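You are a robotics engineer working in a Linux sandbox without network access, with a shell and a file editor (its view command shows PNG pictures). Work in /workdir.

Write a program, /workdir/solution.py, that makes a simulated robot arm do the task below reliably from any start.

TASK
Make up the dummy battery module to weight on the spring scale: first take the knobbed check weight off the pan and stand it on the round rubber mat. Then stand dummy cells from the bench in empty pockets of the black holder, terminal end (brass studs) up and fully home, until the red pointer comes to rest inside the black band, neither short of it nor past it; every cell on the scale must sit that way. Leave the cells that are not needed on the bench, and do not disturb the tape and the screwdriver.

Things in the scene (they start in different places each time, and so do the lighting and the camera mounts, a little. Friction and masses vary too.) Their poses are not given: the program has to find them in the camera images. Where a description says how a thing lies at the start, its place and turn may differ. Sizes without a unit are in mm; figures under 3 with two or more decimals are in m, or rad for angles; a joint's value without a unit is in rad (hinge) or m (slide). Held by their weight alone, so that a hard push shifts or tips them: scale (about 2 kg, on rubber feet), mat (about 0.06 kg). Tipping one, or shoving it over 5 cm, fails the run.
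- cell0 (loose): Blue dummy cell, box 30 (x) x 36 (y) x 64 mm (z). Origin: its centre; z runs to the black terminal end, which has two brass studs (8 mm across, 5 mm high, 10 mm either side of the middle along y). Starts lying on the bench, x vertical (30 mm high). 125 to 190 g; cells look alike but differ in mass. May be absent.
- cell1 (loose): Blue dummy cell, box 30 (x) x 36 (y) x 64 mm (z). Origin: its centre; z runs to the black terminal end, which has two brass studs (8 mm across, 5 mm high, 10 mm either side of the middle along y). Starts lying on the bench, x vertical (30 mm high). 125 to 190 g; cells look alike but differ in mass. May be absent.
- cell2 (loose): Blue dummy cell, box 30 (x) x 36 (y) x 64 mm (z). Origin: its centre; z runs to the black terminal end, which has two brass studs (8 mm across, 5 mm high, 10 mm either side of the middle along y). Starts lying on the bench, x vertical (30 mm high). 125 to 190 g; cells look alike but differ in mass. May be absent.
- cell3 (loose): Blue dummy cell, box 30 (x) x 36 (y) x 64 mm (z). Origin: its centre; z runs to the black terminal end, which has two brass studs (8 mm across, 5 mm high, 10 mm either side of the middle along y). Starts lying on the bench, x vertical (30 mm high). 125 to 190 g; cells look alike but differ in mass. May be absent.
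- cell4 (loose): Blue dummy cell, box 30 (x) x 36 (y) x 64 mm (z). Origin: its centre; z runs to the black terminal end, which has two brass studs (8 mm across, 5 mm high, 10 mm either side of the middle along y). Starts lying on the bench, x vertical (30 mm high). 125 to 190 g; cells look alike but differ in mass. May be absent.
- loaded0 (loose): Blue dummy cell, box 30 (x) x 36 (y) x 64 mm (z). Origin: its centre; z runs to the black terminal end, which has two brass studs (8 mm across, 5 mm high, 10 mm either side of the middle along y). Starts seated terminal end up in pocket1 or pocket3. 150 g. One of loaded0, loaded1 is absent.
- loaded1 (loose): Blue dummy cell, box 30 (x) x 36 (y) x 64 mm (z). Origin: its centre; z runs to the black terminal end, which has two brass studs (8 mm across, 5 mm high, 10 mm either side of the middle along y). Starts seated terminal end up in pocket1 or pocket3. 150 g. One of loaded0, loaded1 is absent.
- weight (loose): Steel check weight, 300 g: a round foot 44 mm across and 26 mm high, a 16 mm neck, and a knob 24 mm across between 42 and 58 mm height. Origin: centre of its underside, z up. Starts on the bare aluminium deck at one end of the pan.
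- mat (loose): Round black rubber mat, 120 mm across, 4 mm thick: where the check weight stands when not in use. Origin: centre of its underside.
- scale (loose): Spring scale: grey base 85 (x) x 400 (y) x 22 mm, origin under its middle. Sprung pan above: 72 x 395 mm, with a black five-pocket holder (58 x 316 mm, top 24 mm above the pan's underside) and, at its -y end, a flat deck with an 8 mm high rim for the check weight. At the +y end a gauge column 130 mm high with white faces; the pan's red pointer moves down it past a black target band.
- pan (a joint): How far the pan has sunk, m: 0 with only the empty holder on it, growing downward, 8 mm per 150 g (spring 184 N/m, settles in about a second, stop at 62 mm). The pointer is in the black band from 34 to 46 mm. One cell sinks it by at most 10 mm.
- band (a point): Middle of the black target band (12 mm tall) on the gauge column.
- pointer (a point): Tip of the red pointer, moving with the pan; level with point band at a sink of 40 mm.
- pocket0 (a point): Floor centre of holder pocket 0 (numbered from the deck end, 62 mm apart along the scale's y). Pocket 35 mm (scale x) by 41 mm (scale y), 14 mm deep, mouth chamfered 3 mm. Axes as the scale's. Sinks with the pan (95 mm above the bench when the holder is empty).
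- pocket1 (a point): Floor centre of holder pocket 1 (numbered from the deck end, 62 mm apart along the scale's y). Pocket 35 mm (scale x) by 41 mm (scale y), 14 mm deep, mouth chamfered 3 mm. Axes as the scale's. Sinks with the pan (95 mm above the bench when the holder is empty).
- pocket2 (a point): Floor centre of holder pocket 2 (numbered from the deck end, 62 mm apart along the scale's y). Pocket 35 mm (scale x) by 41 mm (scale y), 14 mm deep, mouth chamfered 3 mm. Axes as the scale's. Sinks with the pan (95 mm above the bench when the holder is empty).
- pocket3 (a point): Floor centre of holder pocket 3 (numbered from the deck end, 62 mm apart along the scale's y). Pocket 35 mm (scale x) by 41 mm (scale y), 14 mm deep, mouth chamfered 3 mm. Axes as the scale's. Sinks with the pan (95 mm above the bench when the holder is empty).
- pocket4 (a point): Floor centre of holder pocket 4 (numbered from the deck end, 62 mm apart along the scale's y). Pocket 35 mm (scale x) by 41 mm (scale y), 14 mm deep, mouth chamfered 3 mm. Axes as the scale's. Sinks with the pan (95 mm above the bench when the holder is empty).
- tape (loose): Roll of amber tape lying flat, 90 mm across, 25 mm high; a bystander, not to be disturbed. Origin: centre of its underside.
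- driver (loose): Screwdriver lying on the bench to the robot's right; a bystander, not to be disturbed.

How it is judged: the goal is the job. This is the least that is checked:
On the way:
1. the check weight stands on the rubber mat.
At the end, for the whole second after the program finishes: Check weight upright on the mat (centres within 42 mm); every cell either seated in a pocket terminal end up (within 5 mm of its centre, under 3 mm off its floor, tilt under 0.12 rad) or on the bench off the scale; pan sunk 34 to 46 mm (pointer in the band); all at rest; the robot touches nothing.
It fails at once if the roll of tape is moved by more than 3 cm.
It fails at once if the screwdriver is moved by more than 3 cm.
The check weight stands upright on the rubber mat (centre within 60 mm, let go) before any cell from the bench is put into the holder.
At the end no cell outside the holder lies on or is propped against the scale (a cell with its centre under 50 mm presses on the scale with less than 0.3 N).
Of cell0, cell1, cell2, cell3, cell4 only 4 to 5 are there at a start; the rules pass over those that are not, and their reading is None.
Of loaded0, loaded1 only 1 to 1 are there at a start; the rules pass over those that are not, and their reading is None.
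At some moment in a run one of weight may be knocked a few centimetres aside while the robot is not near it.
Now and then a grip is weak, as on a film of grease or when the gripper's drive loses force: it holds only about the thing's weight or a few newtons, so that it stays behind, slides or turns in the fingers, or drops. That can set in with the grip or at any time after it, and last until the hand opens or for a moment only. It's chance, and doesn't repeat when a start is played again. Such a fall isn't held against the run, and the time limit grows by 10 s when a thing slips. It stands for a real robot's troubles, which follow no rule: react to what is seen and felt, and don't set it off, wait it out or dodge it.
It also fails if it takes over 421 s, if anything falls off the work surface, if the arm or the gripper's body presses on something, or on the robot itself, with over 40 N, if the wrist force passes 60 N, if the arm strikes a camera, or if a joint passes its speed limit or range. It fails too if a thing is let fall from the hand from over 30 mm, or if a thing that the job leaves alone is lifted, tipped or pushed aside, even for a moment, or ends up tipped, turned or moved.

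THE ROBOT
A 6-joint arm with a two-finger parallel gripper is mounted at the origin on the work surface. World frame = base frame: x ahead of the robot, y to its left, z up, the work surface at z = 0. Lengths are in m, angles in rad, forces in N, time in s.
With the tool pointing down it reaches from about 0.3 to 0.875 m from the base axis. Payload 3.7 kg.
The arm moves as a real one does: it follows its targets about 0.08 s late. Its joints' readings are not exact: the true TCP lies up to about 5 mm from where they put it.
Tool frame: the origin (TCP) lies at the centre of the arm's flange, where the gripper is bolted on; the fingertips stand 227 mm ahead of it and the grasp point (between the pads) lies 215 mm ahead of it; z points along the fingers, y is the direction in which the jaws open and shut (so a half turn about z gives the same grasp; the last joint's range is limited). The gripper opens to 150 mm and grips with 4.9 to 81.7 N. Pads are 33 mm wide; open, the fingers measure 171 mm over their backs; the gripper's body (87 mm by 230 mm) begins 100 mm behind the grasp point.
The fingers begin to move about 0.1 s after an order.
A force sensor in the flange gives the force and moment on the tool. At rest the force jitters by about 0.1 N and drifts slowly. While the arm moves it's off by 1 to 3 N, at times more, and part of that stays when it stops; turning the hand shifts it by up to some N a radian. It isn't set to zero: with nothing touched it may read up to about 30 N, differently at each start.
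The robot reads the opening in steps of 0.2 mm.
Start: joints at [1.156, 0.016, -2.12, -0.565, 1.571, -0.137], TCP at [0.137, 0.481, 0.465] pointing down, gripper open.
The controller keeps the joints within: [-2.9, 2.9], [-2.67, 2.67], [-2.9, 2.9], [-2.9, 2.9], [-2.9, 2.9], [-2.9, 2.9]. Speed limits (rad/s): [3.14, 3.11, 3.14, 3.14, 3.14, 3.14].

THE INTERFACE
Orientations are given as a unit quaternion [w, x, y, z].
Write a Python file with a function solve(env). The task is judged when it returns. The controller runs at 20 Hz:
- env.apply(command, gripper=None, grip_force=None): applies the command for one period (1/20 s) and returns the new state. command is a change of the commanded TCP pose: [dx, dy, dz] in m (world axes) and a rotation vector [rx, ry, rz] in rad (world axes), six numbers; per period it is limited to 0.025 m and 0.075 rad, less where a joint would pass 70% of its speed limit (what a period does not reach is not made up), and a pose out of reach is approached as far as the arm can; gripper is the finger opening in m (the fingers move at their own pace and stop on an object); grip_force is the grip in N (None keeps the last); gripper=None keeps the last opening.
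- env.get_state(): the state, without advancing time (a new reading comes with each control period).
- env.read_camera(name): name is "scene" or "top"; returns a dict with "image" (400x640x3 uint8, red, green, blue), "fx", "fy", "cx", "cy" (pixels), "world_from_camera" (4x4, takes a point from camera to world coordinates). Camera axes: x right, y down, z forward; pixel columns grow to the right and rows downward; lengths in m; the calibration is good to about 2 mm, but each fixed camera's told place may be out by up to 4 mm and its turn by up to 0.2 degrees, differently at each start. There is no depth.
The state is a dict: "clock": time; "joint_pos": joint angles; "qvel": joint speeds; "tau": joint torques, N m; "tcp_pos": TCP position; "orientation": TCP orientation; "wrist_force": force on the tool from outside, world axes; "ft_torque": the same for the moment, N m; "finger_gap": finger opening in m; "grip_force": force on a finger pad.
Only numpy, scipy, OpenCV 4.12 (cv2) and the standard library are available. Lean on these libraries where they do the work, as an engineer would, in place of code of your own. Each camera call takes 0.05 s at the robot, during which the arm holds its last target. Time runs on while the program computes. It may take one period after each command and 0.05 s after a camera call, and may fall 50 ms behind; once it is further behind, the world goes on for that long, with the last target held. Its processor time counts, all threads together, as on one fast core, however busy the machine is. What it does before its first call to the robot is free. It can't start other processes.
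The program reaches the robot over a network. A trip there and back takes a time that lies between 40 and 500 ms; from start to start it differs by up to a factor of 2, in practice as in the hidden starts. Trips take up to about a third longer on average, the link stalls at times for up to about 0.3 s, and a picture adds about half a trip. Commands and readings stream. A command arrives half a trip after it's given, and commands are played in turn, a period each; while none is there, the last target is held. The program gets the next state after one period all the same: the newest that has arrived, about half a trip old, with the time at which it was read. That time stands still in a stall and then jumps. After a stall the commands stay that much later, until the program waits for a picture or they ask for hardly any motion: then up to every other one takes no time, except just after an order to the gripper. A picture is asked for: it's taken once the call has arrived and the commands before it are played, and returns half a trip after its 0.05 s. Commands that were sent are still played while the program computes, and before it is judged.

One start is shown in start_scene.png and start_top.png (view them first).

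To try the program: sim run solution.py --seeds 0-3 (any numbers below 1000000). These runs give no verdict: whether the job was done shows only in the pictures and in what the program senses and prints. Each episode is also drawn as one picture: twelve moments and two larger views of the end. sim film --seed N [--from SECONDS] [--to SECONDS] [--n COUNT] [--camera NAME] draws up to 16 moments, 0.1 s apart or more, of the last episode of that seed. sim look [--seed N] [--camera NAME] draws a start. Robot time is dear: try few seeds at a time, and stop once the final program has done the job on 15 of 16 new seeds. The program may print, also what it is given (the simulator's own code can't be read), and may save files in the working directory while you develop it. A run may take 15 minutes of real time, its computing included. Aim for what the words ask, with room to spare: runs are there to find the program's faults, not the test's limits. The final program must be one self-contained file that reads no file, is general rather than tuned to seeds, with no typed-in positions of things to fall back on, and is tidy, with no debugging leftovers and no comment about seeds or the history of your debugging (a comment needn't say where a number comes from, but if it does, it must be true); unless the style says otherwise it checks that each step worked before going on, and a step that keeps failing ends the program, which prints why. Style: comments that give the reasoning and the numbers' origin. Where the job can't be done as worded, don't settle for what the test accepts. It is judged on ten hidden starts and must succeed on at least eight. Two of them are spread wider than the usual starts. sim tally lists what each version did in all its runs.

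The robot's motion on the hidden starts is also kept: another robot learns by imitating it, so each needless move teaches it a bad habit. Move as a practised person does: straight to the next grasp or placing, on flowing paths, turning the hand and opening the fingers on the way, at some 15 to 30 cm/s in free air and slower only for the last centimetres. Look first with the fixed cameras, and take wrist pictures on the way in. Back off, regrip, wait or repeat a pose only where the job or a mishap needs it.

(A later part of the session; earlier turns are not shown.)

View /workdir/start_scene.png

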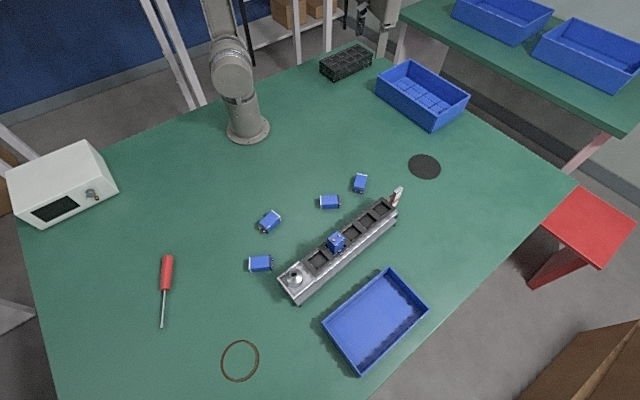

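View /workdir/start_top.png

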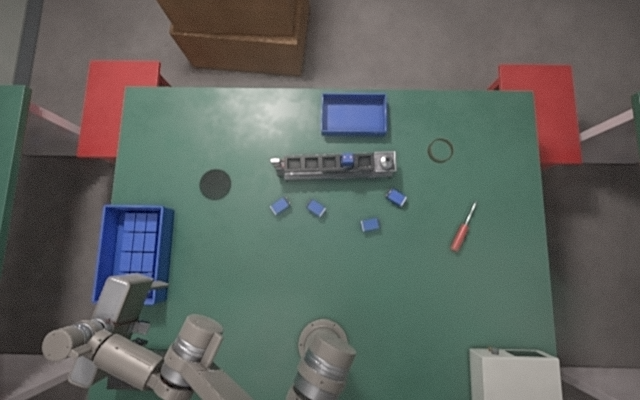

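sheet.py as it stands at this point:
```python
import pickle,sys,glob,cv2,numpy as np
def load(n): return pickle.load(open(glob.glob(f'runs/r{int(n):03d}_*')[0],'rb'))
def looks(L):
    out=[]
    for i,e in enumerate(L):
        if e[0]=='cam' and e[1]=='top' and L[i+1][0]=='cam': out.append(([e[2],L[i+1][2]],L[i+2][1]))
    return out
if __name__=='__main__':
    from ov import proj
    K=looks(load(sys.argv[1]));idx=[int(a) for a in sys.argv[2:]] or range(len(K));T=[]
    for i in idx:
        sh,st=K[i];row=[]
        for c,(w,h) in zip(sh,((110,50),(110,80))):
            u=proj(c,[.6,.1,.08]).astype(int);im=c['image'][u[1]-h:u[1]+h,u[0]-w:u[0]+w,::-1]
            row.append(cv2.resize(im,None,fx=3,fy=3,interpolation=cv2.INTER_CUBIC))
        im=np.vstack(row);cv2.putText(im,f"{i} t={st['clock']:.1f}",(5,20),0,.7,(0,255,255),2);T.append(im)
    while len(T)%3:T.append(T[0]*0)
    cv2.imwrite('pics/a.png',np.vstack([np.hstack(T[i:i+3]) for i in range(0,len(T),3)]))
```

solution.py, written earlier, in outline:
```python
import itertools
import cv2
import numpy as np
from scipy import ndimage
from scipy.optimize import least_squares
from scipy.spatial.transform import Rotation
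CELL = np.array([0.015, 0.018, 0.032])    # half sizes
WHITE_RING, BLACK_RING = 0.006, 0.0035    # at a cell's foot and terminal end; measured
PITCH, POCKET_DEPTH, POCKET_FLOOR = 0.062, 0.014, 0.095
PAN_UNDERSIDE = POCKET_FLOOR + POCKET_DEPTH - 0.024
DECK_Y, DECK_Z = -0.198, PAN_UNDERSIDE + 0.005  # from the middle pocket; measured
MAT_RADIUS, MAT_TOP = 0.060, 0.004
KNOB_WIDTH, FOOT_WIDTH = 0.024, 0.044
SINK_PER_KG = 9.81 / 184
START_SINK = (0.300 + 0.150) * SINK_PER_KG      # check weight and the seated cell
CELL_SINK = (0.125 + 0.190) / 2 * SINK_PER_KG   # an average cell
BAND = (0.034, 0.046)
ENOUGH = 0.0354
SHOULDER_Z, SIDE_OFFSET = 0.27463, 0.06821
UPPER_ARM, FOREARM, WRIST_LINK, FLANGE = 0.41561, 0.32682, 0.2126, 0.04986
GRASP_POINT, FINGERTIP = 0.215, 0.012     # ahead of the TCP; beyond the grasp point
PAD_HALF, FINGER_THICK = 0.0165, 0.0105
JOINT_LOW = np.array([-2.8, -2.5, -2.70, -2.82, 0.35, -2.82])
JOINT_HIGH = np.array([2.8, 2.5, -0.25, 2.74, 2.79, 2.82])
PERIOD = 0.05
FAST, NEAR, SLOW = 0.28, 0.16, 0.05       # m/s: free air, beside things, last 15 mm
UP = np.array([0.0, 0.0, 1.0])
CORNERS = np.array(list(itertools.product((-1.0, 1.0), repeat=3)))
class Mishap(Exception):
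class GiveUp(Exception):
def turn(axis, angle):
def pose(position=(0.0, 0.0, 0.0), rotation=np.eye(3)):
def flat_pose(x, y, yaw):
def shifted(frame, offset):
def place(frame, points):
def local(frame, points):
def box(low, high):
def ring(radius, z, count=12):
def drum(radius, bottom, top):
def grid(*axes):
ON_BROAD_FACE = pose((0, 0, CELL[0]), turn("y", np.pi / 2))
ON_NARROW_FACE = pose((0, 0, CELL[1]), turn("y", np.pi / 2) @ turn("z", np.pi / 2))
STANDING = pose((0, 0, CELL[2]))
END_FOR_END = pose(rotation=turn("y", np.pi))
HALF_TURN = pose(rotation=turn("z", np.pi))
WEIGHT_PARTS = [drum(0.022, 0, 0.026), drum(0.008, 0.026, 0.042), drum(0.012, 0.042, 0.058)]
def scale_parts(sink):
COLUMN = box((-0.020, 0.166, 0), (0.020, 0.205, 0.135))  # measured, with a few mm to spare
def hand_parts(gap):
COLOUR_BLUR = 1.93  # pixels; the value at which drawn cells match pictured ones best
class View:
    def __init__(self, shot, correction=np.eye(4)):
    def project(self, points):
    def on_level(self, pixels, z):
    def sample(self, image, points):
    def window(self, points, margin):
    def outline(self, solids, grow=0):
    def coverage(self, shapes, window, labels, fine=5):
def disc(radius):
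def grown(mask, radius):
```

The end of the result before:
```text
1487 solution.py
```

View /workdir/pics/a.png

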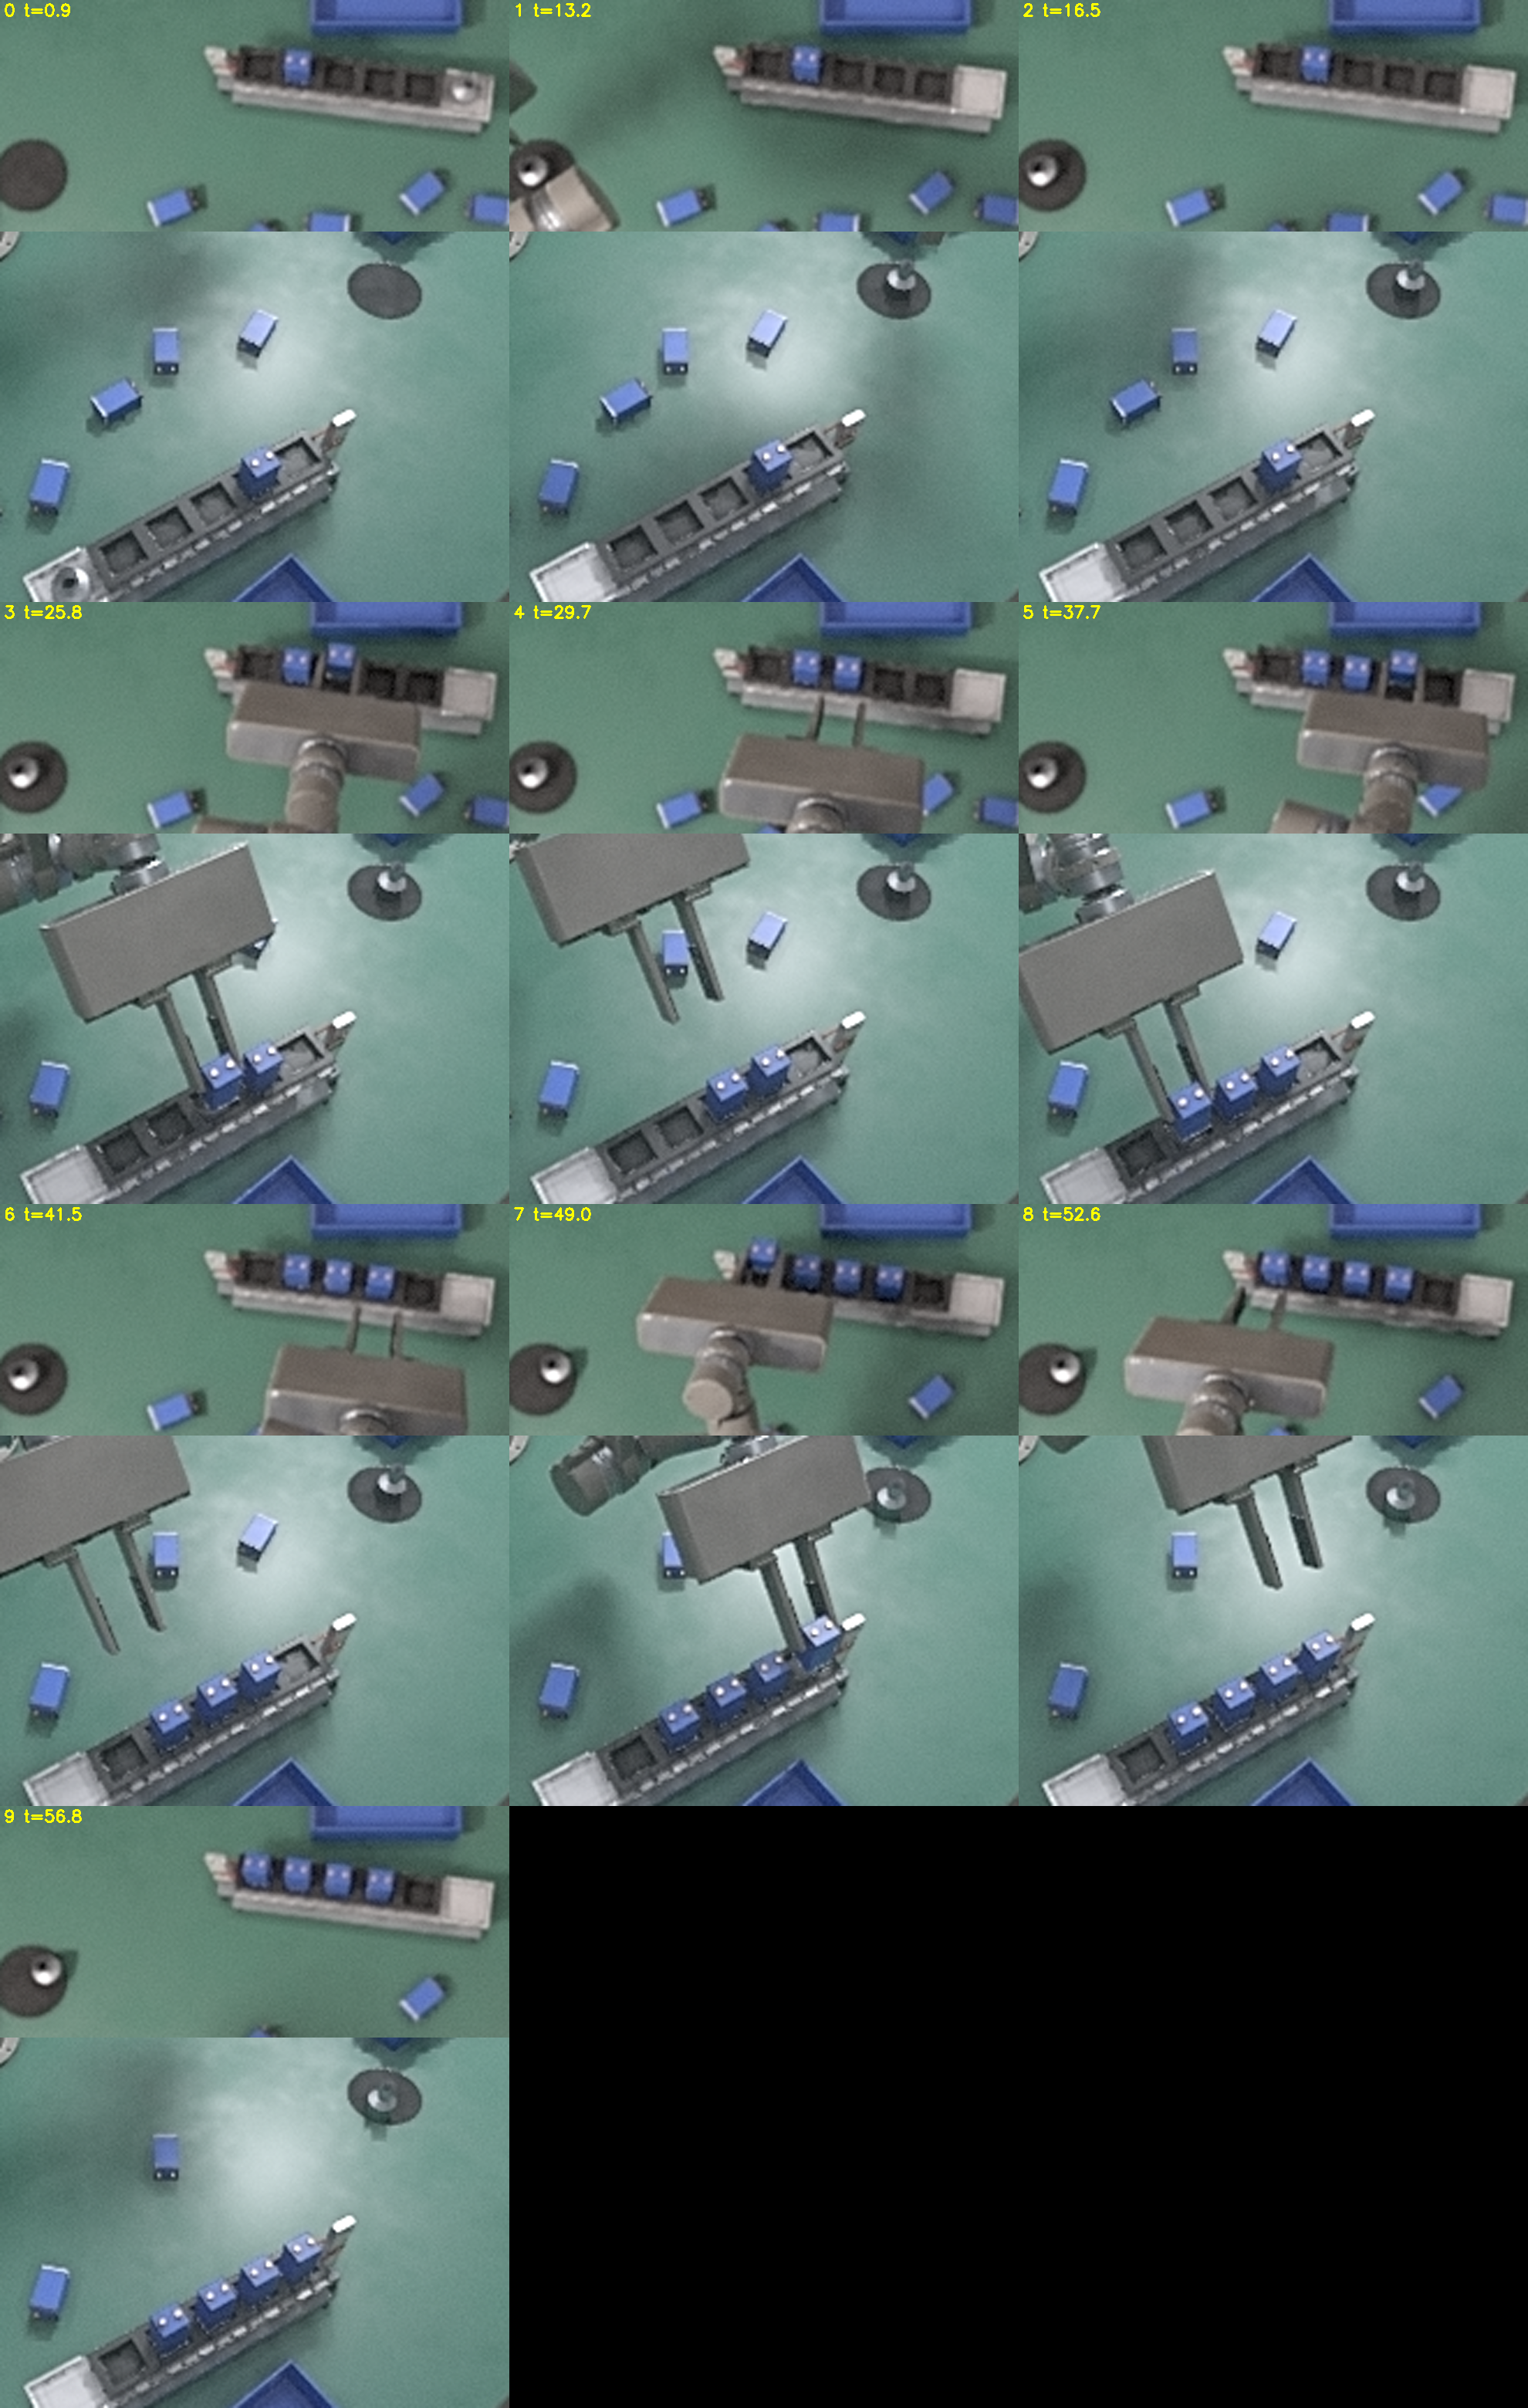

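```bash
cd /workdir; grep -c . solution.py; grep -n "^def \|^class " solution.py | awk -F'[ (:]' '{print $3}' | sort | uniq -d
cat > rp.py <<'E'
import solution as S, numpy as np, cv2, sys
from solution import *
from sheet import load,looks
np.set_printoptions(suppress=True,linewidth=170,precision=2)
class Rob(Robot):
    def __init__(s,K): s.K=K;s.at(0)
    def at(s,i):
        s.shots,s.state=s.K[i];s.hand=s.read_hand();g=s.state['finger_gap'];s.width=g if s.state['grip_force']>2 else None
    def look(s): return s.shots
def start(n):
    K=looks(load(n));r=Rob(K);return K,r,Scene(r)
def resid(v,cells,screens=(),m=7):
    w=v.window(np.vstack([place(c,CORNERS*CELL) for c,_ in cells]),m);h=v.hidden;v.hidden=h*False
    r=blue_misfit(v,w,cells,screens);v.hidden=h;b=v.blue[w];R=r[:b.size].reshape(b.shape)
    im=np.vstack([v.shot['image'][w][...,::-1],np.dstack([np.clip(40+2*b,0,255)]*3),np.dstack([np.clip(128+8*R,0,255)]*3)]).astype(np.uint8)
    return im,r[b.size:]
def show(ims,z=5):
    H=max(i.shape[0] for i in ims);cv2.imwrite('pics/a.png',cv2.resize(np.hstack([np.pad(i,((0,H-i.shape[0]),(0,2),(0,0))) for i in ims]),None,fx=z,fy=z,interpolation=0))
E
cat > t9.py <<'E'
from rp import *
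K,r,sc=start(0);ims=[]
of=S.fit_cells
def fc(*a,**k):
    x,m=of(*a,**k);print('    ',x*1e3,round(m,3));return x,m
S.fit_cells=fc
for i,p,ds in((0,None,0),(1,None,-.016),(2,None,0),(4,2,.0084),(6,1,.0084),(8,4,.0084),(9,None,0)):
    r.at(i);V=sc.look();sc.sink+=ds
    if i==4: sc.loose=[]
    if p: sc.seated[p]=np.zeros(2)
    print(i);sc.read_pan(V,[p] if p else []);print('  sink',sc.sink*1e3,{k:v*1e3 for k,v in sc.seated.items()})
    for q in sc.seated: sc.is_seated(V,q)
    if i in(2,9):
        for v in V: im,a=resid(v,[(c,IN_POCKET) for c in sc.seated_cells()]);ims.append(im);print(a)
    if i: print('  w',[search_weight([v],sc.mat,.066) for v in V])
show(ims,7)
E
python3 t9.py
```

View /workdir/pics/a.png

```text
1232
0
     [0.02 0.02 0.  ] 0.126
  sink 24.014488280078073 {3: array([0., 0.])}
     [ -0.33  -0.44   0.47 -10.96  17.33] 0.125
1
     [0. 0. 0.] 0.131
  sink 8.014488280078073 {3: array([0., 0.])}
     [ -0.62  -0.91   0.67 -33.77  19.07] 0.128
  w [(np.float64(0.7454808131254462), array([0.53, 0.47, 0.  ])), (np.float64(0.5946378777701834), array([0.52, 0.47, 0.  ]))]
2
     [0. 0. 0.] 0.129
  sink 8.014488280078073 {3: array([0., 0.])}
     [ -0.67  -0.78   0.73 -26.89  23.29] 0.126
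[ -4.44  39.03   1.7    5.03 -12.33]
[  0.    -9.15  -9.59 -15.56 -40.98]
  w [(np.float64(0.7688739021818245), array([0.53, 0.47, 0.  ])), (np.float64(0.5692669814462387), array([0.53, 0.47, 0.  ]))]
4
     [-0.05 -0.07  0.04 -0.25  1.2 ] 0.135
  sink 16.366856974112984 {3: array([0., 0.]), 2: array([-0.25,  1.2 ])}
     [ -0.34  -0.21   0.26 -12.18   8.67] 0.144
     [ -0.15  -0.25  -0.29 -19.75   2.  ] 0.148
  w [(np.float64(0.7591150020569365), array([0.53, 0.47, 0.  ])), (np.float64(0.5805584639850432), array([0.52, 0.47, 0.  ]))]
6
     [ 1.25 -0.14 -0.02 -0.51  0.54] 0.141
  sink 26.013460160929025 {3: array([0., 0.]), 2: array([-0.25,  1.2 ]), 1: array([-0.51,  0.54])}
     [ -0.25  -0.47   0.44 -27.2    5.1 ] 0.148
     [ -0.07  -0.3   -0.16 -16.49   4.49] 0.152
     [ -0.12  -0.27  -2.52 -20.31 -14.21] 0.142
  w [(np.float64(0.762968999952586), array([0.53, 0.47, 0.  ])), (np.float64(0.5725614446508493), array([0.53, 0.47, 0.  ]))]
8
     [-1.09 -0.05 -0.05 -0.08 -0.15] 0.139
  sink 33.321744921032554 {3: array([0., 0.]), 2: array([-0.25,  1.2 ]), 1: array([-0.51,  0.54]), 4: array([-0.08, -0.15])}
     [  0.18  -0.09  -0.15 -28.88 -17.97] 0.149
     [  0.23  -0.61  -0.08 -35.26 -16.55] 0.146
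     [  0.18  -0.71  -1.38 -20.05 -21.69] 0.152
     [  0.28  -0.68  -0.03 -31.29 -15.45] 0.171
  w [(np.float64(0.7933828563974069), array([0.54, 0.44, 0.  ])), (np.float64(0.6575771416848503), array([0.54, 0.43, 0.  ]))]
9
     [0. 0. 0.] 0.142
  sink 33.321744921032554 {3: array([0., 0.]), 2: array([-0.25,  1.2 ]), 1: array([-0.51,  0.54]), 4: array([-0.08, -0.15])}
     [ -0.21  -0.07  -0.01 -23.42   0.59] 0.153
     [ -0.27  -0.53  -1.25 -39.17  -2.41] 0.149
     [-0.02  0.17 -1.3  16.69 -3.75] 0.156
     [ -0.1   -0.67  -0.58 -30.72   5.03] 0.177
[ -3.05  35.86  -5.65   4.02 -11.07  40.19   5.49   1.55  -8.31  28.46   2.16  -0.5  -10.68  30.91  -3.66  -0.03  -7.34]
[ -6.97  -7.07   2.44 -14.96 -39.28  -6.43   6.92  -8.07 -39.07  -5.26  -5.34  -6.44 -41.11 -10.41   1.78 -21.97 -32.96]
  w [(np.float64(0.8085755148855699), array([0.54, 0.44, 0.  ])), (np.float64(0.6435475011267303), array([0.53, 0.43, 0.  ]))]
```

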